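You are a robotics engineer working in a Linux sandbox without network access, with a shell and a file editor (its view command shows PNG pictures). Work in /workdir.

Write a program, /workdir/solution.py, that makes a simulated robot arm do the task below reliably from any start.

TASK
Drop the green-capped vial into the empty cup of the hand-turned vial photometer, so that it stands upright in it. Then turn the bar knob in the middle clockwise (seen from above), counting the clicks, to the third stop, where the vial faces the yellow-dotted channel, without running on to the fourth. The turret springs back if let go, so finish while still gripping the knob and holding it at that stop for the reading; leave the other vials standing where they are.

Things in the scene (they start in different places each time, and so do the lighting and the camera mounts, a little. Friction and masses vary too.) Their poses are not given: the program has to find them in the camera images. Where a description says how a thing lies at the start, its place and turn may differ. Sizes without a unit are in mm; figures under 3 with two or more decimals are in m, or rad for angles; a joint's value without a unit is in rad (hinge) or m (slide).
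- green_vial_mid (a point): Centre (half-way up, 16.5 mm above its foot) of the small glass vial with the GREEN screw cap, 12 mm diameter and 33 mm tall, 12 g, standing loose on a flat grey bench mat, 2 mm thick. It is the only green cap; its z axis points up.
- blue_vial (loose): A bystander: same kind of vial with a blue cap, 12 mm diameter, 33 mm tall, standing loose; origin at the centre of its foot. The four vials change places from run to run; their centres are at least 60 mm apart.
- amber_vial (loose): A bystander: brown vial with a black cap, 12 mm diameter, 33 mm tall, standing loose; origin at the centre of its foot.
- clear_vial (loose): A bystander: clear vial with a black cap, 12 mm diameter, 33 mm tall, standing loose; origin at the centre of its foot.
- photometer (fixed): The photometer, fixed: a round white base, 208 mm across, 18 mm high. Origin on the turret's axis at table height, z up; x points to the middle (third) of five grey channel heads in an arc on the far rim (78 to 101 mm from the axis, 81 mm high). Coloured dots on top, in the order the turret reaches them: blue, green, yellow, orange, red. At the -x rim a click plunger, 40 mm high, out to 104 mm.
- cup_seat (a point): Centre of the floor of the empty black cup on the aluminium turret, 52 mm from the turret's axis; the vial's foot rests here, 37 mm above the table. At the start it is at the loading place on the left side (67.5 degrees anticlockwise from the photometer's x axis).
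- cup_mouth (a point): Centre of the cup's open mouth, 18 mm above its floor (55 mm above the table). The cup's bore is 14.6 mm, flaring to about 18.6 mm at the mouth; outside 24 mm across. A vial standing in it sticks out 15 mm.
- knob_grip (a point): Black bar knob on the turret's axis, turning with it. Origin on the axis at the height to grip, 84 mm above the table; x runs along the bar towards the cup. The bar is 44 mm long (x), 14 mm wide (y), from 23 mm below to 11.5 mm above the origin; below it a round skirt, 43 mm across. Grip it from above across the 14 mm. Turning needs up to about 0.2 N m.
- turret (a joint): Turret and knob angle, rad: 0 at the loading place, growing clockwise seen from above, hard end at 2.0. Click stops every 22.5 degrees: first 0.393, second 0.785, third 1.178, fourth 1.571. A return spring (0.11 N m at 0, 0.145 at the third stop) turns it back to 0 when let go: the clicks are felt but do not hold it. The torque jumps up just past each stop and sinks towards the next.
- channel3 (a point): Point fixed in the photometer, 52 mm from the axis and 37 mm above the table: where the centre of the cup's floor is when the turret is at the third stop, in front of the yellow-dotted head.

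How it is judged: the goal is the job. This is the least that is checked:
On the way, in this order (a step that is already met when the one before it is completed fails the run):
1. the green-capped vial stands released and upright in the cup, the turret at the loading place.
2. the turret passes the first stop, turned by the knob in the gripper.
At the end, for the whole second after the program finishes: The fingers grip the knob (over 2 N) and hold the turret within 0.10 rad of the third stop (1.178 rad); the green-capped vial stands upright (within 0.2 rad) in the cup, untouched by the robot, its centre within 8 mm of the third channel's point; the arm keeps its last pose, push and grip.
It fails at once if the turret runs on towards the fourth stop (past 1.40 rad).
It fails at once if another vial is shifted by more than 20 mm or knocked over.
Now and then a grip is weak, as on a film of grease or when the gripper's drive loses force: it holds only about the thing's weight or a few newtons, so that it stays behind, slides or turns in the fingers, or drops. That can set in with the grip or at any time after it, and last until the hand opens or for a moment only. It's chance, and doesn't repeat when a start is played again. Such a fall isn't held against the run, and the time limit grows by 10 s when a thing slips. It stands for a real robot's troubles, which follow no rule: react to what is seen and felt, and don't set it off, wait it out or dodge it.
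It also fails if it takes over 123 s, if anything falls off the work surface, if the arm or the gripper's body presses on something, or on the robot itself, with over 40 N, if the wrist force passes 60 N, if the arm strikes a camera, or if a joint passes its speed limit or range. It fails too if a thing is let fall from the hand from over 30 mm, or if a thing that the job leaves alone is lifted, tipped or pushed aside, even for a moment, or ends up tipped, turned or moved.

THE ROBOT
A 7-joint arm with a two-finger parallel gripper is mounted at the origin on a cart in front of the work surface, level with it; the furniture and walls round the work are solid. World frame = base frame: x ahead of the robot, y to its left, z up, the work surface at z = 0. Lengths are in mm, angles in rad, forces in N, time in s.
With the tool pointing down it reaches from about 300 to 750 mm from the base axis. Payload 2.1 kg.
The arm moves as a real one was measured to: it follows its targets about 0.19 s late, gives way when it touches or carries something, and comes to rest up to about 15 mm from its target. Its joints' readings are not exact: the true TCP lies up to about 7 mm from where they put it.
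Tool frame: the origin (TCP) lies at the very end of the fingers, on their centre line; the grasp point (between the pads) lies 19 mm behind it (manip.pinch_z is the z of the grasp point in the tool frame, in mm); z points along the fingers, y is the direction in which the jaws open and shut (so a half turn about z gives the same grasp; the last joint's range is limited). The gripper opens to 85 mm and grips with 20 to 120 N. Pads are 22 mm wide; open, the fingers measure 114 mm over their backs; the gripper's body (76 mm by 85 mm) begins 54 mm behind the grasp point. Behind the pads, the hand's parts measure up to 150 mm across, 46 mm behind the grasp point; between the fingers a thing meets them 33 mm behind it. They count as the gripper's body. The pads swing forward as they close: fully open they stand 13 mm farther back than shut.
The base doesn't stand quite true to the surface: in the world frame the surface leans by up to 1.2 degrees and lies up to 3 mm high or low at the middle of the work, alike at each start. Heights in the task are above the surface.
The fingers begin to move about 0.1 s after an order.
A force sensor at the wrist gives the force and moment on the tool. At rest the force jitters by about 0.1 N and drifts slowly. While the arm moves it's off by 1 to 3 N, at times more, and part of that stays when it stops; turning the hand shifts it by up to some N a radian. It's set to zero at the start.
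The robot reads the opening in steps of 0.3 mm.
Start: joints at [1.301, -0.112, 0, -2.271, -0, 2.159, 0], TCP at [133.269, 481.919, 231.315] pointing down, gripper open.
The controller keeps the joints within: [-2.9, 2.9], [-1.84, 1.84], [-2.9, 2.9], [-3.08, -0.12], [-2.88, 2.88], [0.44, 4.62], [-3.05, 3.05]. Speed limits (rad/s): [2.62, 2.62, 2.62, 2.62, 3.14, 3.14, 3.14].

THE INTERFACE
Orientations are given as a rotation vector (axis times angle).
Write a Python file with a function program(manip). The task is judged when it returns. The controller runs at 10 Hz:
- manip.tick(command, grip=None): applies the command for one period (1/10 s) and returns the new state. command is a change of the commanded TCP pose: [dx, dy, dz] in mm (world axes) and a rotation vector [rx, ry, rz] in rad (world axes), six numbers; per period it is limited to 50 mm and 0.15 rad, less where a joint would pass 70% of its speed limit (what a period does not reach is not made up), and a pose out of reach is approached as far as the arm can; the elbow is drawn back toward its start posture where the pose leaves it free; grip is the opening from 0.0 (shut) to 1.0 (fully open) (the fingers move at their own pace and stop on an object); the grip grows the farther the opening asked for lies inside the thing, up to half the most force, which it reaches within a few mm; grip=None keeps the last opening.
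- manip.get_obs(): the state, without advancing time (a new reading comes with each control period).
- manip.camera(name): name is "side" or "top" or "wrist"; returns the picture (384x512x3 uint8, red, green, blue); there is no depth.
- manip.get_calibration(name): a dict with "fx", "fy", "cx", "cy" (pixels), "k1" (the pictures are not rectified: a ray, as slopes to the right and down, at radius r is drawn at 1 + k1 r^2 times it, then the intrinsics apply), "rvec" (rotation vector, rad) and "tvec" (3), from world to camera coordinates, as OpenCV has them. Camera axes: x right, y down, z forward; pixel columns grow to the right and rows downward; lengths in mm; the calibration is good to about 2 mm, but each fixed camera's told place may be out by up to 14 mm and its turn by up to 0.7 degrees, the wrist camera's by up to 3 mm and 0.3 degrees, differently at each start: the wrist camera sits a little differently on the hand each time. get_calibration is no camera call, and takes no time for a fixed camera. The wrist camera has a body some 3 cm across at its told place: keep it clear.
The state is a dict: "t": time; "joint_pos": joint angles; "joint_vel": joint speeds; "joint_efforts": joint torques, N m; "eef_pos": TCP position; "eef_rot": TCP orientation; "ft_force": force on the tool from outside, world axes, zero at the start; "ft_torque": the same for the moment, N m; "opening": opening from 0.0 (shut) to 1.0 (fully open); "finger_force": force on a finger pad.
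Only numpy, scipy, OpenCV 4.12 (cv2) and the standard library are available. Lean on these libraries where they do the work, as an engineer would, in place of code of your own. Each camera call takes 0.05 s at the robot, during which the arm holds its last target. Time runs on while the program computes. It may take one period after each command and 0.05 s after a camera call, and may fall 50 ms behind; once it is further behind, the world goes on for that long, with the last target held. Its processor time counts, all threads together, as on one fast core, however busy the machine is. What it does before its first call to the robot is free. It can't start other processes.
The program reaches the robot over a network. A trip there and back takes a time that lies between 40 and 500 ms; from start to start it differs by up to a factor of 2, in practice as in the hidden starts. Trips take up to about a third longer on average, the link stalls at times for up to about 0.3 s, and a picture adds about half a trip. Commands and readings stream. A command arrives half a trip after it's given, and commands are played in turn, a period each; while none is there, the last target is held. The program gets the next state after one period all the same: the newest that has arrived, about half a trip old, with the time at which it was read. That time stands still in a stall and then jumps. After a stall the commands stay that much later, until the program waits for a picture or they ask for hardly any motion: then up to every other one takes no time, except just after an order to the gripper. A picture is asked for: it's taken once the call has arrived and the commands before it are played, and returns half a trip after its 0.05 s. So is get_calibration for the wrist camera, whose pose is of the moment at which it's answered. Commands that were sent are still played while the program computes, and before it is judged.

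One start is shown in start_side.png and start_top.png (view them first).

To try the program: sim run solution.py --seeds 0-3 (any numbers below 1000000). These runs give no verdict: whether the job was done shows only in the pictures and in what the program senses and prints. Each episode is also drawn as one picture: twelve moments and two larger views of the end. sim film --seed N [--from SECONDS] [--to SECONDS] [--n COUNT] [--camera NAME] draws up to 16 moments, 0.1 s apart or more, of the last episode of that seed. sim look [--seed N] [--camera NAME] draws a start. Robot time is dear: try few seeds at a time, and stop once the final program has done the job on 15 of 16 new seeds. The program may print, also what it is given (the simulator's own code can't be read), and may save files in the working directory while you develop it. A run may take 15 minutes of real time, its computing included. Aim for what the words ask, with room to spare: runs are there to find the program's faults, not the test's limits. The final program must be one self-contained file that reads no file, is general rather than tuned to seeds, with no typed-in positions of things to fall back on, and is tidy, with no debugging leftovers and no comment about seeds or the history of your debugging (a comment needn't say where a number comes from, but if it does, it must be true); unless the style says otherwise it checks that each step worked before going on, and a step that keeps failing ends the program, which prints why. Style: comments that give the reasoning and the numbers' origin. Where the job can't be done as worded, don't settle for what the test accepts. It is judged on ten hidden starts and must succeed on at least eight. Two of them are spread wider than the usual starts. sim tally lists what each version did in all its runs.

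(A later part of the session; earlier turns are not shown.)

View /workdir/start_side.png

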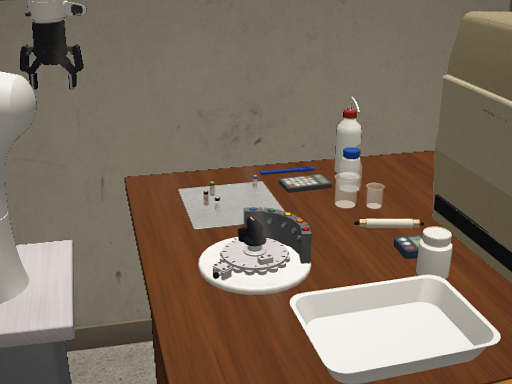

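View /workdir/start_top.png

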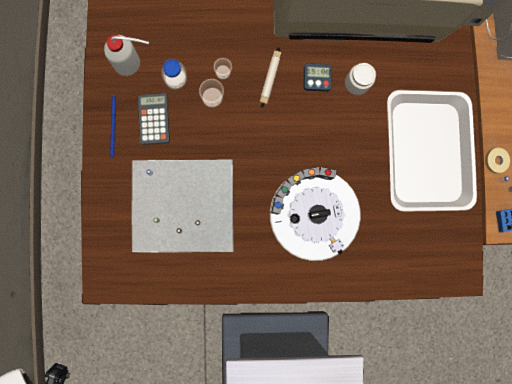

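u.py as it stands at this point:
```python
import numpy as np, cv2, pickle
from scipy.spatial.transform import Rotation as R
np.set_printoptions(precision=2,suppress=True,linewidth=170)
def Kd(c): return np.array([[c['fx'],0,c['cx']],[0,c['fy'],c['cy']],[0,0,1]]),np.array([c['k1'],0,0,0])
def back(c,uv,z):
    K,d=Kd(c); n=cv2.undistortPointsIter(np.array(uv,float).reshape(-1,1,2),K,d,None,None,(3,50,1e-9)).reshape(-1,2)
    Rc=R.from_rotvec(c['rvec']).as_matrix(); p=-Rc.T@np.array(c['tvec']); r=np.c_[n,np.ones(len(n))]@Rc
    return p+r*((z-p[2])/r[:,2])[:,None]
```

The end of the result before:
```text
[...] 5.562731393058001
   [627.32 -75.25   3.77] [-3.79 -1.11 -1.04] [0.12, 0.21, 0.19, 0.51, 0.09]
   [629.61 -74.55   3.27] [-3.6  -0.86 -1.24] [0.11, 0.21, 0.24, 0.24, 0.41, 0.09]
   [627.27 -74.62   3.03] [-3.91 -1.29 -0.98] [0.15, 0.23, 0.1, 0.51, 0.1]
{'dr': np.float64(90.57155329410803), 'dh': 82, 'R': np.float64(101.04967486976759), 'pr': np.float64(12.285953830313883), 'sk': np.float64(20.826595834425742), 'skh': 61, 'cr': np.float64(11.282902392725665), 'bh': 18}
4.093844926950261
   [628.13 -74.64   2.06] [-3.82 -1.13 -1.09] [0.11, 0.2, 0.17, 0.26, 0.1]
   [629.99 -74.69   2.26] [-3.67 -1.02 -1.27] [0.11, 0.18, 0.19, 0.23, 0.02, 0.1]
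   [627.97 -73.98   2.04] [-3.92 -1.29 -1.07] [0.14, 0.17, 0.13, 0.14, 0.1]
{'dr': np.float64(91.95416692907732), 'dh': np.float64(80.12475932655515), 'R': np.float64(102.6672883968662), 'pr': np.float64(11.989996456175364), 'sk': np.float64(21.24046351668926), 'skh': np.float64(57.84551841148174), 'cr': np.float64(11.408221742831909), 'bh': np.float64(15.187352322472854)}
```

```bash
cd /workdir; cat > arm.py <<'E'


# ------------------------------------------------------------------ the arm

HEEL = np.array([-8.6, 47.0, -50.5])


def pointing_down(yaw):
    """Tool orientation with the fingers down and the tool's x axis at the given heading."""
    return Rotation.from_euler("xz", [np.pi, yaw])


class Arm:
    """Motion and pictures. pos and rot are where the TCP should be; the commands add a trim to
    them, which takes out the few mm by which joint friction keeps the arm from its target."""

    def __init__(self, manip):
        self.manip = manip
        before = manip.get_obs()["t"]
        self.calib = manip.get_calibration("wrist")
        self.obs = manip.get_obs()
        self.history = [self.obs]
        # Periods from giving a command to reading its effect: a trip (just timed) and the arm's lag.
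        self.lag = int(np.clip(10 * (self.obs["t"] - before), 1, 6)) + 4
        self.pos, self.rot = self.tcp.copy(), self.tool
        self.sent_pos, self.sent_rot = self.pos, self.rot
        self.trim_pos, self.trim_rot = np.zeros(3), np.zeros(3)
        self.grip = 1.0
        told = View(None, self.calib)
        self.cam_rot = self.tool.inv() * Rotation.from_matrix(told.rot)
        self.cam_pos = self.tool.inv().apply(told.pos - self.tcp)

    tcp = property(lambda self: self.obs["eef_pos"])
    tool = property(lambda self: Rotation.from_rotvec(self.obs["eef_rot"]))
    gap = property(lambda self: self.obs["opening"] * JAW_SPAN)

    def recent(self, key, count):
        return np.array([obs[key] for obs in self.history[-count:]])

    def tick(self):
        pos, rot = self.pos + self.trim_pos, Rotation.from_rotvec(self.trim_rot) * self.rot
        command = np.r_[pos - self.sent_pos, (rot * self.sent_rot.inv()).as_rotvec()]
        self.sent_pos, self.sent_rot = pos, rot
        self.obs = self.manip.tick(command, self.grip)
        self.history.append(self.obs)

    def wait(self, periods):
        for _ in range(periods):
            self.tick()

    def glide(self, pos, rot=None, speed=180.0):
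        """Straight move with smooth ends; speed is the mean, in mm/s."""
        start_pos, start_rot = self.pos, self.rot
        shift = np.asarray(pos) - start_pos
        turn = np.zeros(3) if rot is None else (rot * start_rot.inv()).as_rotvec()
        length = np.linalg.norm(shift)
        count = int(max(10 * length / speed, np.linalg.norm(turn) / 0.07, 0.8 * np.sqrt(length))) + 1
        for share in (1 - np.cos(np.linspace(0, np.pi, count + 1)[1:])) / 2:
            self.pos = start_pos + share * shift
            self.rot = Rotation.from_rotvec(share * turn) * start_rot
            self.tick()

    def rest(self):
        """Waits until the commands under way have been played and the arm has stopped."""
        self.wait(self.lag)
        for _ in range(20):
            fresh = np.ptp(self.recent("t", 3)) > 0.1
            if fresh and np.ptp(self.recent("eef_pos", 3), axis=0).max() < 0.6:
                return
            self.tick()

    def trim(self, error):
        """One step of integral control, as quick as the delay allows without ringing."""
        if self.obs["t"] > self.history[-2]["t"]:
            gain = 0.7 / self.lag
            twist = (self.rot * self.tool.inv()).as_rotvec()
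            self.trim_pos = np.clip(self.trim_pos + gain * error, -20, 20)
            self.trim_rot = np.clip(self.trim_rot + 0.3 * gain * twist, -0.04, 0.04)

    def settle(self, tolerance=1.0):
        """Trims until the TCP reads within tolerance sideways, and 2 mm in height."""
        self.rest()
        good = 0
        for _ in range(50):
            error = self.pos - self.tcp
            side = np.linalg.norm(error[:2])
            good = good + 1 if side < tolerance and abs(error[2]) < 2 else 0
            if good >= 3:
                return
            # Friction leaves about 4 mm of dead travel, which a small error would take long to cross.
            if side > tolerance:
                error[:2] *= max(1, 2 / side)
            self.trim(error)
            self.tick()

    def jaws(self, gap):
        """Orders an opening in mm and waits until the fingers have stopped."""
        self.grip = gap / JAW_SPAN
        self.wait(self.lag)
        for _ in range(15):
            if np.ptp(self.recent("t", 3)) > 0.1 and np.ptp(self.recent("opening", 3)) < 0.005:
                return
            self.tick()

    def look(self):
        """A wrist picture, the arm being at rest; the camera's pose follows from the TCP's."""
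        image = self.manip.camera("wrist")
        self.obs = self.manip.get_obs()
        return View(image, self.calib, self.tool * self.cam_rot, self.tcp + self.tool.apply(self.cam_pos))

    def look_fixed(self, name):
        return View(self.manip.camera(name), self.manip.get_calibration(name))
E
cat > log.py <<'E'


import pickle as _pk, hashlib as _h
class _Rec:
    def __init__(s,m): s.m=m; s.L=[]; s.P=[]; s.pinch_z=m.pinch_z; s.C={}
    def tick(s,c,grip=None):
        o=s.m.tick(c,grip); s.L.append((np.array(c),grip,o)); return o
    def get_obs(s): return s.m.get_obs()
    def camera(s,n):
        im=s.m.camera(n); s.P.append((n,im,s.m.get_obs())); return im
    def get_calibration(s,n):
        c=s.m.get_calibration(n); s.C[n]=(c,s.m.get_obs()); return c
_prog=program
def program(m):
    np.set_printoptions(precision=2,suppress=True)
    r=_Rec(m); tag=_h.md5(str(m.get_calibration('top')['fx']).encode()).hexdigest()[:4]; print('TAG',tag)
    try: _prog(r)
    finally: _pk.dump((r.L,r.P,r.C),open(f'd/{tag}.pkl','wb'))
E
cat > p2m.py <<'E'

def septa(view):
    hue, sat, val = cv2.split(cv2.cvtColor(view.image.astype(np.float32) / 255, cv2.COLOR_RGB2HSV))
    g=((hue>95)&(hue<170)&(sat>.25)).astype('u1')
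    cs,h=cv2.findContours(g,cv2.RETR_CCOMP,cv2.CHAIN_APPROX_NONE)
    return [c.reshape(-1,2).mean(0) for c,k in zip(cs,h[0]) if k[3]>=0 and cv2.contourArea(c)>12]
def touch(a,depth):
    f0=a.recent('ft_force',4).mean(0); z=a.pos[2]
    while a.pos[2]>z-depth:
        a.pos=a.pos-[0,0,.8]; a.tick()
        if a.obs['ft_force'][2]-f0[2]>5: break
    a.wait(8); print('touch',a.obs['t'],a.tcp,a.pos-a.tcp,a.obs['ft_force']-f0); a.look()
def program(m):
    a=Arm(m); print('lag',a.lag,a.cam_pos); top=a.look_fixed('top'); ph=find_dots(top,0)[0]; yaw=ph.yaw+CUP_ANGLE
    a.glide([510,280,170],pointing_down(.7)); a.rest(); v=a.look()
    p=v.at_height(septa(v)[0],35)[0]; print(p); a.grip=36/85
    a.glide(p+[0,0,22]); a.settle(2); v=a.look(); p=v.at_height(septa(v)[0],35)[0]; print(a.obs['t'],p,a.tcp)
    a.glide([p[0],p[1],15]); a.settle(); print(a.obs['t'],a.pos-a.tcp); a.look()
    touch(a,35); z=a.tcp[2]
    a.glide([p[0],p[1],z+19]); a.settle(); print(a.obs['t'],a.pos-a.tcp); a.look(); a.jaws(0); print(a.gap,a.obs['finger_force']); a.look()
    a.glide([p[0],p[1],135]); a.glide(ph.cup(135),pointing_down(yaw)); a.rest(); v=a.look()
    g,d=find_dots(v,0); g=fit_photometer(v,g,d,14); ph=fit_photometer(v,g,d,5); print(ph.pose); yaw=ph.yaw+CUP_ANGLE
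    a.glide(ph.cup(88),pointing_down(yaw)); a.settle(); print(a.obs['t'],a.pos-a.tcp); a.look()
    a.glide(ph.world([0,0,135])*[0,0,1]+a.pos*[1,1,0]); a.glide(ph.world([0,0,135])); a.glide(ph.world([0,0,126])); a.settle(2); a.look(); touch(a,30)
    a.glide([a.pos[0],a.pos[1],140]); a.glide([p[0],p[1],140],pointing_down(.7)); a.glide([p[0],p[1],z+21]); a.settle(); a.jaws(36); a.glide([p[0],p[1],140])
    a.glide(ph.world([0,0,140]),pointing_down(yaw)); a.glide(ph.world([0,0,115])); a.settle(); a.look()
    a.glide(ph.world([0,0,75]),speed=30); a.settle(); a.look(); a.jaws(0); print(a.obs); a.look()
    for k in range(52): a.rot=pointing_down(yaw-.025*(k+1)); a.tick()
    a.wait(10); a.look()
    for k in range(5): a.rot=pointing_down(yaw-1.3+.025*(k+1)); a.tick()
    a.wait(12); a.look()
E
cat vis.py arm.py p2m.py log.py > p2.py; sim run p2.py --seeds 2-3
```

```text
seed 2: ran (88.46 s)
  peaks (forces smoothed over 0.04 s; joint_speed as a share of its limit): {'wrist_N': 14.18, 'joint_speed': 0.25}
  printed:
    TAG 5791
    lag 6 [ -67.74    1.15 -143.88]
    [549.86 253.66  35.  ]
    10.8417 [547.94 252.39  35.  ] [550.78 253.96  56.47]
    16.7583 [ 0.11  0.12 -1.04]
    touch 22.85 [541.78 249.34   0.13] [  6.16   3.05 -20.33] [-2.87 -1.12  8.43]
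    27.025 [-0.21 -0.14  0.06]
    36.00655737704918 0.0
    [515.63 -47.34  -4.98  -0.2    0.01  -0.  ]
    40.9167 [-3.2   0.27  3.01]
    touch 49.5333 [514.77 -48.32 113.15] [  0.5   -0.91 -16.94] [-2.    0.12  8.75]
    {'t': 76.375, 'joint_pos': array([-0.08,  0.21, -0.01, -2.34,  0.01,  2.55, -1.08]), 'joint_vel': array([ 0.,  0., -0., -0., -0.,  0.,  0.]), 'joint_efforts': array([ -0.62, -34.53,   0.87,  17.26,   0.98,   2.77,  -0.39]), 'eef_pos': array([515.82, -48.39,  71.32]), 'eef_rot': array([2.77, 1.47, 0.  ]), 'ft_force': array([-0.34, -0.27, -0.01]), 'ft_torque': array([0.  , 0.01, 0.01]), 'finger_force': 0.0, 'opening': 0.42360655737704916}
seed 3: ran (98.38 s)
  peaks (forces smoothed over 0.04 s; joint_speed as a share of its limit): {'wrist_N': 17.92, 'joint_speed': 0.32}
  printed:
    TAG 5791
    lag 6 [ -67.75    1.15 -143.86]
    [530.19 348.95  35.  ]
    11.9 [530.89 349.62  35.  ] [532.11 349.11  55.77]
    18.7 [-0.44  0.09 -0.87]
    touch 24.7833 [525.41 345.79  -0.52] [  5.49   3.83 -19.68] [-2.47 -1.22  7.73]
    28.95 [-0.12 -0.07  0.64]
    36.00655737704918 0.0
    [600.7  -74.47  -1.76   0.31  -0.     0.01]
    43.4917 [1.11 0.24 2.19]
    touch 57.4583 [597.09 -73.08 114.07] [  5.17  -0.82 -20.24] [-1.31  0.18  8.19]
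    {'t': 86.2083, 'joint_pos': array([-0.11,  0.43, -0.02, -2.  ,  0.01,  2.42, -1.62]), 'joint_vel': array([-0., -0., -0.,  0., -0., -0., -0.]), 'joint_efforts': array([ -0.42, -40.47,   0.99,  20.63,  -0.31,   2.87,  -0.23]), 'eef_pos': array([604.67, -74.56,  72.  ]), 'eef_rot': array([-2.32, -2.12, -0.  ]), 'ft_force': array([-0.09,  0.04,  0.09]), 'ft_torque': array([-0.03,  0.01,  0.  ]), 'finger_force': 0.0, 'opening': 0.42360655737704916}
seed 2 drawn, picture: /workdir/pics/film_5_2.png
seed 3 drawn, picture: /workdir/pics/film_5_3.png
2 run
```

```bash
cd /workdir; cp d/5791.pkl d/s3.pkl; sed -i "s/\['fx'\]/['tvec']/" log.py; cat > sh.py <<'E'
from u import *
import sys
L,P,C=pickle.load(open(f'd/{sys.argv[1]}.pkl','rb')); a=[cv2.putText(p[1][...,::-1].copy(),f"{i} {p[2]['t']:.1f}",(5,20),0,.6,(0,255,255),2) for i,p in enumerate(P)]
if len(sys.argv)>2: a=a[int(sys.argv[2]):int(sys.argv[3])]
a+=[a[0]*0]*(-len(a)%4)
cv2.imwrite('m.png',np.vstack([np.hstack(a[i:i+4]) for i in range(0,len(a),4)]))
E
python3 sh.py s3; python3 -c "
from u import *
L,P,C=pickle.load(open('d/s3.pkl','rb')); p=np.array([133.6,482.3,232.2]); r=0
print(C['wrist'][1]['t'],[round(x[2]['t'],2) for x in P])
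for c,g,o in L:
    p=p+c[:3]; r+=c[5]
    if 12<o['t']<31.5: print(round(o['t'],2),p,o['eef_pos'],o['ft_force'],round(g,2),round(o['opening']*85,1),round(o['finger_force'],1))
    if 86<o['t']<99: print(round(o['t'],2),round(r,3),round(R.from_rotvec(o['eef_rot']).as_euler('xyz')[2],3),o['eef_pos'],o['ft_force'],round(o['ft_torque'][2],3),round(o['joint_efforts'][6],2),round(o['opening']*85,1),round(o['finger_force'],1))
"
```

View /workdir/m.png

```text
0.2667 [1.16, 5.77, 11.9, 19.57, 25.66, 29.82, 31.3, 36.58, 44.38, 52.85, 58.33, 79.91, 85.59, 87.08, 94.27, 96.83]
12.07 [535.98 352.59  41.86] [532.13 349.1   55.76] [-0.1  -0.24 -0.26] 0.42 36.0 0.0
12.18 [536.15 352.76  31.36] [532.12 349.09  55.74] [ 0.03 -0.11 -0.14] 0.42 36.0 0.0
12.28 [536.33 352.93  20.86] [532.13 349.15  55.78] [-0.04 -0.26 -0.31] 0.42 36.0 0.0
12.4 [536.46 353.05  13.17] [532.13 349.14  55.78] [-0.04 -0.24 -0.19] 0.42 36.0 0.0
12.46 [536.51 353.1   10.36] [532.11 349.13  55.76] [-0.05 -0.28 -0.26] 0.42 36.0 0.0
12.57 [536.51 353.1   10.36] [532.11 349.17  55.78] [-0.06 -0.23 -0.06] 0.42 36.0 0.0
12.68 [536.51 353.1   10.36] [532.25 349.22  54.88] [0.11 0.08 0.34] 0.42 36.0 0.0
12.8 [536.51 353.1   10.36] [532.68 349.48  49.64] [ 0.08 -0.46  0.67] 0.42 36.0 0.0
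12.89 [536.51 353.1   10.36] [532.8  349.51  41.9 ] [ 1.13 -0.32 -0.24] 0.42 36.0 0.0
12.98 [536.51 353.1   10.36] [532.49 349.21  32.  ] [0.72 0.27 0.01] 0.42 36.0 0.0
13.1 [536.51 353.1   10.36] [531.5  348.51  19.85] [-0.08 -0.47 -0.83] 0.42 36.0 0.0
13.2 [536.51 353.1   10.36] [530.77 347.99  13.26] [-0.33 -0.1  -1.  ] 0.42 36.0 0.0
13.23 [536.51 353.1   10.36] [530.67 347.9   12.09] [-0.44 -0.68 -0.87] 0.42 36.0 0.0
13.38 [536.51 353.1   10.36] [531.26 348.41  11.56] [ 0.46 -0.53  0.43] 0.42 36.0 0.0
13.5 [536.51 353.1   10.36] [532.57 349.28  12.71] [ 0.37  0.2  -0.24] 0.42 36.0 0.0
13.59 [536.51 353.1   10.36] [532.97 349.56  13.06] [ 0.13 -0.26 -0.57] 0.42 36.0 0.0
13.69 [536.51 353.1   10.36] [533.09 349.55  13.12] [ 0.03 -0.2  -0.2 ] 0.42 36.0 0.0
13.79 [536.25 353.1   10.58] [533.03 349.57  13.08] [ 0.09 -0.12 -0.21] 0.42 36.0 0.0
13.88 [536.   353.11  10.8 ] [533.07 349.57  13.12] [ 0.07 -0.07 -0.31] 0.42 36.0 0.0
14.0 [535.75 353.12  11.02] [533.05 349.57  13.1 ] [-0.05 -0.15 -0.12] 0.42 36.0 0.0
14.1 [535.5  353.12  11.24] [533.03 349.55  13.08] [-0.03 -0.13 -0.13] 0.42 36.0 0.0
14.2 [535.25 353.13  11.46] [533.06 349.58  13.11] [ 0.02 -0.06 -0.36] 0.42 36.0 0.0
14.3 [534.99 353.14  11.68] [533.04 349.53  13.07] [ 0.09 -0.2  -0.21] 0.42 36.0 0.0
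14.38 [534.74 353.15  11.91] [533.05 349.57  13.08] [ 0.03 -0.03 -0.19] 0.42 36.0 0.0
14.47 [534.49 353.15  12.13] [533.04 349.55  13.1 ] [ 0.08 -0.14 -0.18] 0.42 36.0 0.0
14.6 [534.24 353.16  12.36] [532.93 349.71  13.08] [-0.1  -0.21 -0.26] 0.42 36.0 0.0
14.68 [534.   353.15  12.58] [532.88 349.84  13.1 ] [-0.1  -0.28 -0.27] 0.42 36.0 0.0
14.79 [533.77 353.12  12.8 ] [532.8  349.91  13.05] [-0.11 -0.01 -0.28] 0.42 36.0 0.0
14.85 [533.54 353.09  13.03] [532.69 350.04  13.02] [-0.19 -0.22 -0.18] 0.42 36.0 0.0
14.99 [533.31 353.03  13.26] [532.68 350.12  13.08] [-0.01 -0.16 -0.31] 0.42 36.0 0.0
15.09 [533.09 352.97  13.48] [532.59 350.29  13.12] [ 0.   -0.23 -0.27] 0.42 36.0 0.0
15.18 [532.87 352.89  13.7 ] [532.49 350.37  13.06] [ 0.03 -0.2  -0.15] 0.42 36.0 0.0
15.3 [532.66 352.79  13.93] [532.41 350.47  13.03] [-0.04 -0.3  -0.14] 0.42 36.0 0.0
15.4 [532.46 352.67  14.16] [532.38 350.56  13.07] [-0.03 -0.13 -0.28] 0.42 36.0 0.0
15.5 [532.26 352.55  14.38] [532.34 350.65  13.11] [ 0.13 -0.11 -0.19] 0.42 36.0 0.0
15.6 [532.07 352.41  14.6 ] [532.24 350.77  13.08] [ 0.07 -0.02 -0.4 ] 0.42 36.0 0.0
15.7 [531.89 352.26  14.83] [532.21 350.81  13.07] [ 0.22 -0.24 -0.18] 0.42 36.0 0.0
15.8 [531.72 352.1   15.05] [532.16 350.86  13.07] [ 0.13 -0.25 -0.2 ] 0.42 36.0 0.0
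15.9 [531.55 351.94  15.28] [532.11 350.88  13.02] [-0.08 -0.18 -0.21] 0.42 36.0 0.0
15.99 [531.39 351.77  15.51] [532.14 350.89  13.08] [ 0.11 -0.23 -0.31] 0.42 36.0 0.0
16.09 [531.23 351.61  15.73] [532.14 350.9   13.07] [ 0.01 -0.22 -0.24] 0.42 36.0 0.0
16.19 [531.07 351.44  15.96] [532.14 350.93  13.07] [ 0.11 -0.25 -0.16] 0.42 36.0 0.0
16.3 [530.91 351.27  16.18] [532.12 350.9   13.04] [ 0.24 -0.29 -0.08] 0.42 36.0 0.0
16.39 [530.74 351.1   16.41] [532.13 350.91  13.07] [ 0.05 -0.32 -0.12] 0.42 36.0 0.0
16.49 [530.58 350.93  16.64] [532.17 350.89  13.08] [ 0.07 -0.25 -0.18] 0.42 36.0 0.0
16.57 [530.42 350.77  16.86] [532.15 350.89  13.05] [ 0.08 -0.28 -0.22] 0.42 36.0 0.0
16.68 [530.25 350.6   17.09] [532.14 350.95  13.08] [ 0.06 -0.32 -0.24] 0.42 36.0 0.0
16.8 [530.09 350.43  17.31] [532.18 350.91  13.1 ] [ 0.22 -0.2  -0.39] 0.42 36.0 0.0
16.89 [529.93 350.27  17.53] [532.22 350.95  13.22] [-0.14 -0.11 -0.36] 0.42 36.0 0.0
16.98 [529.76 350.1   17.74] [532.31 350.93  13.36] [ 0.01 -0.25 -0.14] 0.42 36.0 0.0
17.06 [529.59 349.94  17.93] [532.36 350.95  13.5 ] [ 0.12 -0.1  -0.06] 0.42 36.0 0.0
17.18 [529.42 349.79  18.11] [532.6  350.98  13.87] [ 0.22  0.04 -0.34] 0.42 36.0 0.0
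17.3 [529.22 349.63  18.24] [532.73 351.03  14.16] [ 0.24 -0.25 -0.21] 0.42 36.0 0.0
17.37 [529.01 349.46  18.34] [532.84 351.02  14.33] [ 0.1  -0.3  -0.26] 0.42 36.0 0.0
17.5 [528.78 349.3   18.42] [533.   351.04  14.66] [-0.   -0.17 -0.25] 0.42 36.0 0.0
17.6 [528.53 349.13  18.46] [533.13 351.04  14.86] [ 0.1  -0.01 -0.16] 0.42 36.0 0.0
17.67 [528.27 348.97  18.47] [533.16 351.11  15.01] [ 0.22 -0.33 -0.23] 0.42 36.0 0.0
17.79 [528.01 348.79  18.47] [533.33 351.05  15.24] [ 0.14  0.06 -0.15] 0.42 36.0 0.0
17.88 [527.72 348.63  18.44] [533.44 351.07  15.44] [ 0.14 -0.13 -0.32] 0.42 36.0 0.0
18.0 [527.43 348.46  18.39] [533.33 350.99  15.56] [ 0.27 -0.12 -0.11] 0.42 36.0 0.0
18.1 [527.14 348.3   18.33] [533.18 350.84  15.7 ] [-0.19 -0.15 -0.16] 0.42 36.0 0.0
18.18 [526.88 348.16  18.24] [533.01 350.67  15.75] [ 0.38 -0.31 -0.16] 0.42 36.0 0.0
18.3 [526.63 348.03  18.16] [532.6  350.4   15.78] [ 0.31  0.04 -0.09] 0.42 36.0 0.0
18.39 [526.42 347.94  18.07] [532.37 350.21  15.91] [ 0.11 -0.41 -0.05] 0.42 36.0 0.0
18.45 [526.2  347.85  17.96] [532.15 350.09  15.92] [ 0.23 -0.06 -0.23] 0.42 36.0 0.0
18.6 [525.98 347.77  17.85] [531.66 349.75  15.92] [ 0.27 -0.08 -0.26] 0.42 36.0 0.0
18.7 [525.89 347.75  17.75] [531.33 349.53  15.87] [ 0.    0.07 -0.38] 0.42 36.0 0.0
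19.68 [525.89 347.75  16.95] [529.52 348.7   15.26] [ 0.14 -0.16  0.02] 0.42 36.0 0.0
19.75 [525.89 347.75  16.15] [529.58 348.65  15.3 ] [ 0.11 -0.15 -0.04] 0.42 36.0 0.0
19.87 [525.89 347.75  15.35] [529.54 348.68  15.3 ] [ 0.1  -0.24 -0.19] 0.42 36.0 0.0
19.97 [525.89 347.75  14.55] [529.54 348.68  15.29] [-0.01 -0.24 -0.02] 0.42 36.0 0.0
20.07 [525.89 347.75  13.75] [529.53 348.64  15.26] [ 0.12 -0.01 -0.09] 0.42 36.0 0.0
20.17 [525.89 347.75  12.95] [529.57 348.66  15.3 ] [ 0.15 -0.15 -0.  ] 0.42 36.0 0.0
20.26 [525.89 347.75  12.15] [529.54 348.67  15.29] [ 0.11 -0.25 -0.09] 0.42 36.0 0.0
20.38 [525.89 347.75  11.35] [529.34 348.58  15.01] [ 0.04 -0.28 -0.34] 0.42 36.0 0.0
20.47 [525.89 347.75  10.55] [529.2  348.45  14.75] [ 0.1  -0.23 -0.11] 0.42 36.0 0.0
20.56 [525.89 347.75   9.75] [529.03 348.28  14.49] [ 0.2  -0.06 -0.16] 0.42 36.0 0.0
20.68 [525.89 347.75   8.95] [528.74 348.11  14.07] [-0.01 -0.27 -0.07] 0.42 36.0 0.0
20.78 [525.89 347.75   8.15] [528.49 347.98  13.72] [-0.03 -0.38 -0.15] 0.42 36.0 0.0
20.82 [525.89 347.75   7.35] [528.44 347.9   13.63] [ 0.09 -0.16 -0.07] 0.42 36.0 0.0
20.98 [525.89 347.75   6.55] [528.1  347.69  13.12] [ 0.17 -0.09 -0.11] 0.42 36.0 0.0
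21.08 [525.89 347.75   5.75] [527.9  347.59  12.84] [-0.07 -0.12 -0.09] 0.42 36.0 0.0
21.18 [525.89 347.75   4.95] [527.63 347.44  12.5 ] [ 0.31  0.01 -0.2 ] 0.42 36.0 0.0
21.24 [525.89 347.75   4.15] [527.5  347.31  12.29] [-0.01  0.11 -0.02] 0.42 36.0 0.0
21.38 [525.89 347.75   3.35] [527.18 347.11  11.85] [-0.   -0.26 -0.06] 0.42 36.0 0.0
21.48 [525.89 347.75   2.55] [527.   346.92  11.51] [ 0.43 -0.04 -0.22] 0.42 36.0 0.0
21.58 [525.89 347.75   1.75] [526.75 346.8   11.18] [ 0.15 -0.14  0.15] 0.42 36.0 0.0
21.68 [525.89 347.75   0.95] [526.53 346.69  10.88] [ 0.14 -0.17  0.06] 0.42 36.0 0.0
21.78 [525.89 347.75   0.15] [526.35 346.54  10.57] [ 0.18 -0.09 -0.04] 0.42 36.0 0.0
21.86 [525.89 347.75  -0.65] [526.21 346.46  10.19] [ 0.37 -0.07 -0.05] 0.42 36.0 0.0
21.94 [525.89 347.75  -1.45] [526.14 346.41   9.72] [-0.02  0.06  0.11] 0.42 36.0 0.0
22.08 [525.89 347.75  -2.25] [526.07 346.36   8.61] [ 0.23 -0.2  -0.26] 0.42 36.0 0.0
22.14 [525.89 347.75  -3.05] [526.03 346.35   8.11] [ 0.1  -0.41 -0.38] 0.42 36.0 0.0
22.27 [525.89 347.75  -3.85] [525.93 346.24   6.91] [-0.03 -0.18 -0.02] 0.42 36.0 0.0
22.33 [525.89 347.75  -4.65] [525.93 346.16   6.41] [-0.35  0.2   0.  ] 0.42 36.0 0.0
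22.45 [525.89 347.75  -5.45] [525.84 346.2    5.48] [-0.15 -0.22  0.21] 0.42 36.0 0.0
22.56 [525.89 347.75  -6.25] [525.73 346.16   4.6 ] [ 0.14 -0.19 -0.08] 0.42 36.0 0.0
22.68 [525.89 347.75  -7.05] [525.67 346.07   3.62] [ 0.09 -0.4   0.21] 0.42 36.0 0.0
22.77 [525.89 347.75  -7.85] [525.62 346.02   2.96] [ 0.34  0.07 -0.24] 0.42 36.0 0.0
22.85 [525.89 347.75  -8.65] [525.59 345.99   2.32] [ 0.29 -0.05 -0.08] 0.42 36.0 0.0
22.93 [525.89 347.75  -9.45] [525.57 345.95   1.67] [ 0.29 -0.22  0.09] 0.42 36.0 0.0
23.07 [525.89 347.75 -10.25] [525.45 345.86   0.52] [ 0.16  0.15 -0.28] 0.42 36.0 0.0
23.16 [525.89 347.75 -11.05] [525.38 345.83  -0.16] [ 0.32 -0.21 -0.15] 0.42 36.0 0.0
23.26 [525.89 347.75 -11.85] [525.43 345.85  -0.35] [-1.08 -0.57  2.64] 0.42 36.0 1.3
23.38 [525.89 347.75 -12.65] [525.43 345.83  -0.35] [-0.65 -0.7   2.31] 0.42 36.0 1.1
23.43 [525.89 347.75 -13.45] [525.42 345.85  -0.35] [-0.6  -0.71  2.13] 0.42 36.0 1.1
23.57 [525.89 347.75 -14.25] [525.4  345.83  -0.37] [-0.7  -0.57  2.79] 0.42 36.0 1.5
23.68 [525.89 347.75 -15.05] [525.37 345.88  -0.37] [-0.85 -0.66  2.98] 0.42 36.0 1.5
23.78 [525.89 347.75 -15.85] [525.39 345.86  -0.39] [-0.88 -0.74  3.3 ] 0.42 36.0 1.8
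23.88 [525.89 347.75 -16.65] [525.38 345.84  -0.42] [-1.11 -0.76  3.84] 0.42 36.0 2.0
23.98 [525.89 347.75 -17.45] [525.43 345.8   -0.43] [-1.14 -0.95  4.39] 0.42 36.0 2.2
24.06 [525.89 347.75 -17.45] [525.38 345.76  -0.49] [-1.36 -0.85  4.63] 0.42 36.0 2.4
24.17 [525.89 347.75 -17.45] [525.39 345.85  -0.45] [-1.41 -1.15  5.19] 0.42 36.0 2.7
24.27 [525.89 347.75 -17.45] [525.4  345.82  -0.48] [-1.77 -1.03  5.69] 0.42 36.0 3.0
24.36 [525.89 347.75 -17.45] [525.4  345.79  -0.51] [-1.86 -1.2   6.05] 0.42 36.0 3.2
24.48 [525.89 347.75 -17.45] [525.4  345.81  -0.52] [-2.   -1.26  6.85] 0.42 36.0 3.5
24.57 [525.89 347.75 -17.45] [525.39 345.8   -0.54] [-2.18 -1.25  7.2 ] 0.42 36.0 3.7
24.67 [525.89 347.75 -17.45] [525.39 345.78  -0.56] [-2.09 -1.42  7.46] 0.42 36.0 3.8
24.78 [525.89 347.75 -17.45] [525.41 345.79  -0.52] [-2.31 -1.33  7.5 ] 0.42 36.0 3.8
25.73 [525.89 347.75 -13.76] [525.41 345.76  -0.56] [-2.37 -1.44  7.46] 0.42 36.0 3.8
25.87 [525.89 347.75  -4.09] [525.44 345.76  -0.53] [-2.28 -1.46  7.55] 0.42 36.0 3.8
25.97 [525.89 347.75   7.86] [525.41 345.82  -0.53] [-2.14 -1.32  7.44] 0.42 36.0 3.8
26.02 [525.89 347.75  17.53] [525.37 345.84  -0.54] [-2.15 -1.3   7.38] 0.42 36.0 3.8
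26.16 [525.89 347.75  21.22] [525.37 345.8   -0.57] [-2.19 -1.34  7.45] 0.42 36.0 3.8
26.23 [525.89 347.75  21.22] [525.39 345.83  -0.53] [-2.21 -1.17  7.5 ] 0.42 36.0 3.8
26.37 [525.89 347.75  21.22] [525.37 345.83  -0.54] [-2.27 -1.35  7.41] 0.42 36.0 3.8
26.43 [525.89 347.75  21.22] [525.42 345.78  -0.54] [-2.27 -1.39  7.5 ] 0.42 36.0 3.8
26.56 [525.89 347.75  21.22] [525.46 345.96  -0.27] [-0.91 -0.56  0.67] 0.42 36.0 0.4
26.64 [525.89 347.75  21.22] [525.91 346.17   0.66] [-0.09 -0.17 -0.68] 0.42 36.0 0.0
26.73 [525.89 347.75  21.22] [527.36 347.19   4.04] [-0.04 -0.5  -0.79] 0.42 36.0 0.0
26.87 [525.89 347.75  21.22] [531.26 349.93  13.3 ] [ 0.22 -0.05  0.1 ] 0.42 36.0 0.0
26.97 [525.89 347.75  21.22] [533.12 351.26  17.93] [ 0.1  -0.03  0.11] 0.42 36.0 0.0
27.02 [525.89 347.75  21.22] [533.6  351.62  19.19] [ 0.21 -0.46 -0.02] 0.42 36.0 0.0
27.1 [525.89 347.75  21.22] [533.79 351.76  19.59] [ 0.21 -0.02 -0.26] 0.42 36.0 0.0
27.24 [525.89 347.75  21.22] [533.46 351.52  19.29] [ 0.05 -0.1  -0.38] 0.42 36.0 0.0
27.32 [525.59 347.53  21.12] [533.33 351.46  19.18] [ 0.03 -0.14 -0.35] 0.42 36.0 0.0
27.45 [525.31 347.32  21.04] [533.33 351.4   19.16] [ 0.02 -0.14 -0.25] 0.42 36.0 0.0
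27.57 [525.03 347.11  20.96] [533.29 351.43  19.14] [ 0.07 -0.25 -0.34] 0.42 36.0 0.0
27.67 [524.75 346.9   20.88] [533.33 351.43  19.15] [ 0.08 -0.25 -0.19] 0.42 36.0 0.0
27.74 [524.46 346.69  20.8 ] [533.32 351.41  19.15] [ 0.14 -0.21 -0.31] 0.42 36.0 0.0
27.87 [524.18 346.48  20.72] [533.33 351.42  19.16] [ 0.02 -0.3  -0.19] 0.42 36.0 0.0
27.97 [523.89 346.27  20.64] [533.32 351.46  19.18] [ 0.32 -0.32 -0.19] 0.42 36.0 0.0
28.04 [523.61 346.05  20.56] [533.32 351.39  19.17] [-0.02 -0.12 -0.17] 0.42 36.0 0.0
28.17 [523.33 345.85  20.48] [533.06 351.23  18.93] [ 0.2  -0.19 -0.32] 0.42 36.0 0.0
28.24 [523.08 345.66  20.43] [532.85 351.05  18.82] [ 0.1  -0.31 -0.45] 0.42 36.0 0.0
28.34 [522.85 345.49  20.39] [532.56 350.92  18.67] [-0.05 -0.02  0.08] 0.42 36.0 0.0
28.4 [522.65 345.34  20.36] [532.45 350.8   18.62] [ 0.3  -0.23 -0.16] 0.42 36.0 0.0
28.57 [522.47 345.2   20.35] [532.01 350.45  18.36] [ 0.22 -0.05 -0.33] 0.42 36.0 0.0
28.62 [522.28 345.06  20.36] [531.85 350.36  18.29] [ 0.33 -0.19 -0.28] 0.42 36.0 0.0
28.76 [522.1  344.92  20.38] [531.5  350.14  18.11] [ 0.24 -0.05 -0.02] 0.42 36.0 0.0
28.83 [522.03 344.86  20.42] [531.28 349.95  17.99] [ 0.02 -0.03 -0.27] 0.42 36.0 0.0
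28.95 [521.98 344.82  20.48] [531.02 349.69  17.84] [ 0.24 -0.37 -0.19] 0.42 36.0 0.0
29.94 [521.98 344.82  20.48] [529.47 348.66  17.23] [ 0.25 -0.01  0.  ] 0.0 36.0 0.0
30.04 [521.98 344.82  20.48] [529.45 348.63  17.19] [ 0.3  -0.1  -0.05] 0.0 36.0 0.0
30.15 [521.98 344.82  20.48] [529.45 348.66  17.19] [ 0.19 -0.01 -0.04] 0.0 36.0 0.0
30.23 [521.98 344.82  20.48] [529.46 348.68  17.22] [ 0.25 -0.12  0.01] 0.0 36.0 0.0
30.34 [521.98 344.82  20.48] [529.46 348.64  17.19] [ 0.27 -0.11  0.06] 0.0 36.0 0.0
30.44 [521.98 344.82  20.48] [529.47 348.63  17.22] [ 0.34 -0.11  0.07] 0.0 36.0 0.0
31.4 [521.98 344.82  23.99] [529.44 348.66  17.58] [0.18 0.01 0.01] 0.0 8.5 58.6
31.49 [521.98 344.82  34.11] [529.45 348.67  17.58] [ 0.2   0.01 -0.07] 0.0 8.5 58.6
86.01 0.198 1.484 [604.69 -74.51  71.99] [-0.1   0.13  0.1 ] 0.003 -0.25 36.0 0.0
86.1 0.198 1.484 [604.64 -74.5   71.98] [-0.18 -0.04 -0.01] -0.0 -0.29 36.0 0.0
86.21 0.198 1.484 [604.67 -74.56  72.  ] [-0.09  0.04  0.09] 0.004 -0.23 36.0 0.0
87.19 0.173 1.484 [595.48 -73.5   72.75] [-11.34   1.84   5.47] -0.261 -0.26 13.2 62.8
87.3 0.148 1.484 [595.49 -73.57  72.76] [-11.27   1.75   5.33] -0.258 -0.29 13.2 62.8
87.4 0.123 1.484 [595.49 -73.54  72.72] [-11.33   1.81   5.49] -0.265 -0.28 13.2 62.8
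87.48 0.098 1.484 [595.46 -73.52  72.74] [-11.32   1.74   5.47] -0.246 -0.27 13.2 62.8
87.56 0.073 1.484 [595.45 -73.52  72.71] [-11.3    1.82   5.43] -0.256 -0.27 13.2 62.8
87.68 0.048 1.484 [595.51 -73.54  72.77] [-11.34   1.75   5.5 ] -0.262 -0.19 13.2 62.8
87.78 0.023 1.483 [595.47 -73.54  72.74] [-11.36   1.9    5.7 ] -0.194 0.2 13.2 62.7
87.86 -0.002 1.476 [595.49 -73.52  72.74] [-11.34   2.16   5.33] -0.028 0.33 13.2 62.2
88.0 -0.027 1.46 [595.5  -73.45  72.73] [-11.78   1.88   5.31] 0.242 0.62 13.2 62.0
88.06 -0.052 1.45 [595.47 -73.57  72.74] [-11.84   1.58   5.64] 0.244 0.64 13.2 62.2
88.19 -0.077 1.422 [595.48 -73.54  72.75] [-12.88   1.73   6.52] 0.247 0.62 13.2 62.7
88.3 -0.102 1.398 [595.44 -73.52  72.73] [-13.06   2.05   7.34] 0.254 0.59 13.2 63.0
88.35 -0.127 1.386 [595.4  -73.55  72.72] [-13.2    2.22   7.41] 0.232 0.56 13.2 63.2
88.49 -0.152 1.352 [595.35 -73.52  72.72] [-13.12   2.93   7.31] 0.229 0.59 13.2 63.5
88.58 -0.177 1.333 [595.32 -73.55  72.73] [-13.29   2.39   7.47] 0.214 0.61 13.2 63.7
88.68 -0.202 1.311 [595.29 -73.54  72.73] [-13.27   2.5    7.26] 0.216 0.54 13.2 63.9
88.77 -0.227 1.292 [595.26 -73.49  72.73] [-13.02   2.49   7.54] 0.2 0.56 13.2 64.0
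88.89 -0.252 1.262 [595.2  -73.51  72.72] [-13.03   3.09   7.36] 0.193 0.53 13.2 64.0
89.0 -0.277 1.236 [595.17 -73.53  72.74] [-13.23   3.26   7.37] 0.19 0.51 13.2 64.0
89.09 -0.302 1.213 [595.09 -73.51  72.72] [-13.5    3.1    6.64] 0.178 0.54 13.2 64.0
89.15 -0.327 1.199 [595.09 -73.49  72.71] [-13.68   2.72   7.12] 0.176 0.59 13.2 64.0
89.3 -0.352 1.161 [595.04 -73.45  72.73] [-13.24   2.98   7.32] 0.155 0.57 13.2 64.1
89.35 -0.377 1.149 [595.02 -73.45  72.75] [-13.41   2.93   7.53] 0.171 0.5 13.2 64.2
89.49 -0.402 1.113 [594.95 -73.44  72.73] [-13.21   3.13   7.27] 0.157 0.47 13.2 64.2
89.57 -0.427 1.094 [594.94 -73.38  72.72] [-13.98   2.99   7.32] 0.14 0.51 13.2 64.2
89.69 -0.452 1.065 [594.9  -73.39  72.75] [-13.5    3.17   7.16] 0.246 0.6 13.2 64.0
89.78 -0.477 1.043 [594.87 -73.38  72.75] [-13.99   3.22   6.92] 0.259 0.63 13.2 64.0
89.89 -0.502 1.016 [594.86 -73.33  72.77] [-13.79   3.25   7.25] 0.235 0.56 13.2 63.9
89.97 -0.527 0.997 [594.82 -73.3   72.78] [-13.71   2.85   7.41] 0.236 0.6 13.2 63.9
90.08 -0.552 0.968 [594.8  -73.25  72.75] [-14.01   2.99   6.54] 0.219 0.68 13.2 63.8
90.13 -0.577 0.956 [594.74 -73.24  72.74] [-13.91   3.23   7.11] 0.223 0.54 13.2 63.8
90.3 -0.602 0.914 [594.71 -73.15  72.74] [-14.31   3.23   6.84] 0.211 0.58 13.2 63.6
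90.4 -0.627 0.888 [594.7  -73.16  72.76] [-14.12   2.81   7.18] 0.198 0.58 13.2 63.5
90.49 -0.652 0.865 [594.66 -73.11  72.75] [-13.89   3.02   7.26] 0.192 0.57 13.2 63.4
90.59 -0.677 0.84 [594.63 -73.13  72.77] [-13.94   2.68   7.26] 0.182 0.59 13.2 63.2
90.68 -0.702 0.817 [594.56 -73.16  72.78] [-13.85   2.56   6.76] 0.177 0.6 13.2 62.7
90.79 -0.727 0.79 [594.49 -73.12  72.72] [-13.81   2.92   7.07] 0.178 0.52 13.2 62.4
90.89 -0.752 0.764 [594.46 -73.04  72.72] [-14.25   3.21   6.82] 0.164 0.5 13.2 62.2
90.97 -0.777 0.743 [594.48 -73.02  72.76] [-14.48   3.44   7.19] 0.163 0.55 13.2 62.0
91.08 -0.802 0.718 [594.42 -73.03  72.78] [-13.71   3.17   6.81] 0.157 0.5 13.2 61.5
91.2 -0.827 0.687 [594.4  -72.98  72.76] [-14.16   2.7    7.43] 0.236 0.59 13.2 60.7
91.27 -0.852 0.672 [594.38 -72.97  72.76] [-14.04   3.29   7.56] 0.257 0.62 13.2 60.4
91.39 -0.877 0.642 [594.36 -72.89  72.74] [-14.04   3.62   7.57] 0.254 0.6 13.2 59.7
91.49 -0.902 0.617 [594.32 -72.88  72.74] [-14.63   3.89   7.26] 0.212 0.58 13.2 59.2
91.6 -0.927 0.59 [594.31 -72.86  72.73] [-13.79   3.28   7.2 ] 0.208 0.58 13.2 58.8
91.68 -0.952 0.57 [594.25 -72.77  72.75] [-13.63   3.44   7.41] 0.202 0.59 13.2 58.3
91.78 -0.977 0.544 [594.28 -72.73  72.79] [-13.36   3.51   6.79] 0.209 0.53 13.0 58.2
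91.88 -1.002 0.521 [594.22 -72.75  72.73] [-13.52   3.55   6.91] 0.195 0.58 13.0 58.2
91.98 -1.027 0.494 [594.2  -72.71  72.73] [-14.01   3.52   7.63] 0.197 0.53 13.0 58.2
92.08 -1.052 0.469 [594.2  -72.67  72.74] [-14.53   3.81   8.32] 0.166 0.52 13.0 58.2
92.2 -1.077 0.439 [594.18 -72.61  72.73] [-13.33   3.52   8.12] 0.153 0.55 13.0 58.3
92.26 -1.102 0.425 [594.16 -72.55  72.71] [-13.9    4.2    7.49] 0.164 0.51 13.0 58.2
92.39 -1.102 0.391 [594.15 -72.5   72.73] [-14.54   3.67   7.95] 0.161 0.49 13.0 58.2
92.47 -1.102 0.37 [594.1  -72.51  72.71] [-14.52   3.52   7.35] 0.143 0.56 13.0 58.2
92.55 -1.102 0.351 [594.11 -72.45  72.76] [-14.46   3.68   7.67] 0.139 0.54 13.0 58.2
92.7 -1.102 0.313 [594.07 -72.43  72.73] [-13.65   3.55   7.34] 0.132 0.5 13.0 58.3
92.79 -1.102 0.29 [594.06 -72.38  72.73] [-14.54   4.01   7.66] 0.136 0.49 13.0 58.3
92.89 -1.102 0.267 [594.04 -72.3   72.7 ] [-14.06   3.86   7.57] 0.241 0.58 13.0 58.3
93.0 -1.102 0.245 [594.07 -72.29  72.75] [-14.09   3.72   7.79] 0.211 0.53 13.0 58.3
93.08 -1.102 0.237 [594.02 -72.3   72.72] [-13.62   3.84   7.91] 0.194 0.49 13.0 58.3
93.2 -1.102 0.23 [594.05 -72.24  72.75] [-13.87   3.9    7.54] 0.2 0.6 13.0 58.3
93.3 -1.102 0.228 [594.02 -72.28  72.72] [-13.85   4.23   7.59] 0.208 0.58 13.0 58.3
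94.33 -1.077 0.222 [594.03 -72.2   72.71] [-14.23   3.16   7.79] 0.195 0.5 13.0 58.3
94.45 -1.052 0.222 [594.02 -72.18  72.7 ] [-14.15   3.07   7.99] 0.212 0.51 13.0 58.3
94.55 -1.027 0.222 [594.06 -72.19  72.75] [-14.23   3.18   7.75] 0.197 0.54 13.0 58.3
94.66 -1.002 0.222 [594.06 -72.18  72.76] [-14.07   3.21   7.94] 0.196 0.53 13.0 58.3
94.74 -0.977 0.222 [594.06 -72.18  72.75] [-14.11   3.09   7.86] 0.188 0.55 13.0 58.3
94.84 -0.977 0.222 [594.06 -72.19  72.75] [-14.15   3.11   7.83] 0.204 0.56 13.0 58.3
94.97 -0.977 0.222 [594.01 -72.17  72.7 ] [-14.22   2.23   7.84] 0.216 -0.15 13.0 58.4
95.03 -0.977 0.225 [594.05 -72.07  72.73] [-14.32   2.05   7.61] 0.21 -0.26 13.0 58.8
95.16 -0.977 0.237 [594.08 -72.11  72.78] [-14.     2.15   8.07] 0.213 -0.16 13.0 59.6
95.24 -0.977 0.251 [594.07 -72.14  72.76] [-13.61   2.26   7.6 ] 0.203 -0.21 13.0 59.8
95.37 -0.977 0.278 [594.   -72.19  72.71] [-12.53   2.37   6.95] 0.219 -0.16 13.0 60.0
95.45 -0.977 0.296 [594.   -72.28  72.73] [-12.89   2.38   7.3 ] 0.124 -0.22 13.0 60.4
95.54 -0.977 0.305 [594.01 -72.27  72.72] [-12.73   2.38   7.52] 0.13 -0.27 13.0 60.7
95.64 -0.977 0.309 [593.99 -72.23  72.73] [-12.45   2.05   7.13] 0.117 -0.22 13.0 60.7
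95.73 -0.977 0.311 [593.99 -72.27  72.71] [-12.02   2.24   7.05] 0.117 -0.28 13.0 60.7
95.85 -0.977 0.312 [593.99 -72.24  72.71] [-12.04   2.25   7.24] 0.125 -0.19 13.0 60.7
95.94 -0.977 0.313 [594.01 -72.28  72.73] [-11.91   2.19   7.25] 0.128 -0.27 13.0 60.7
```

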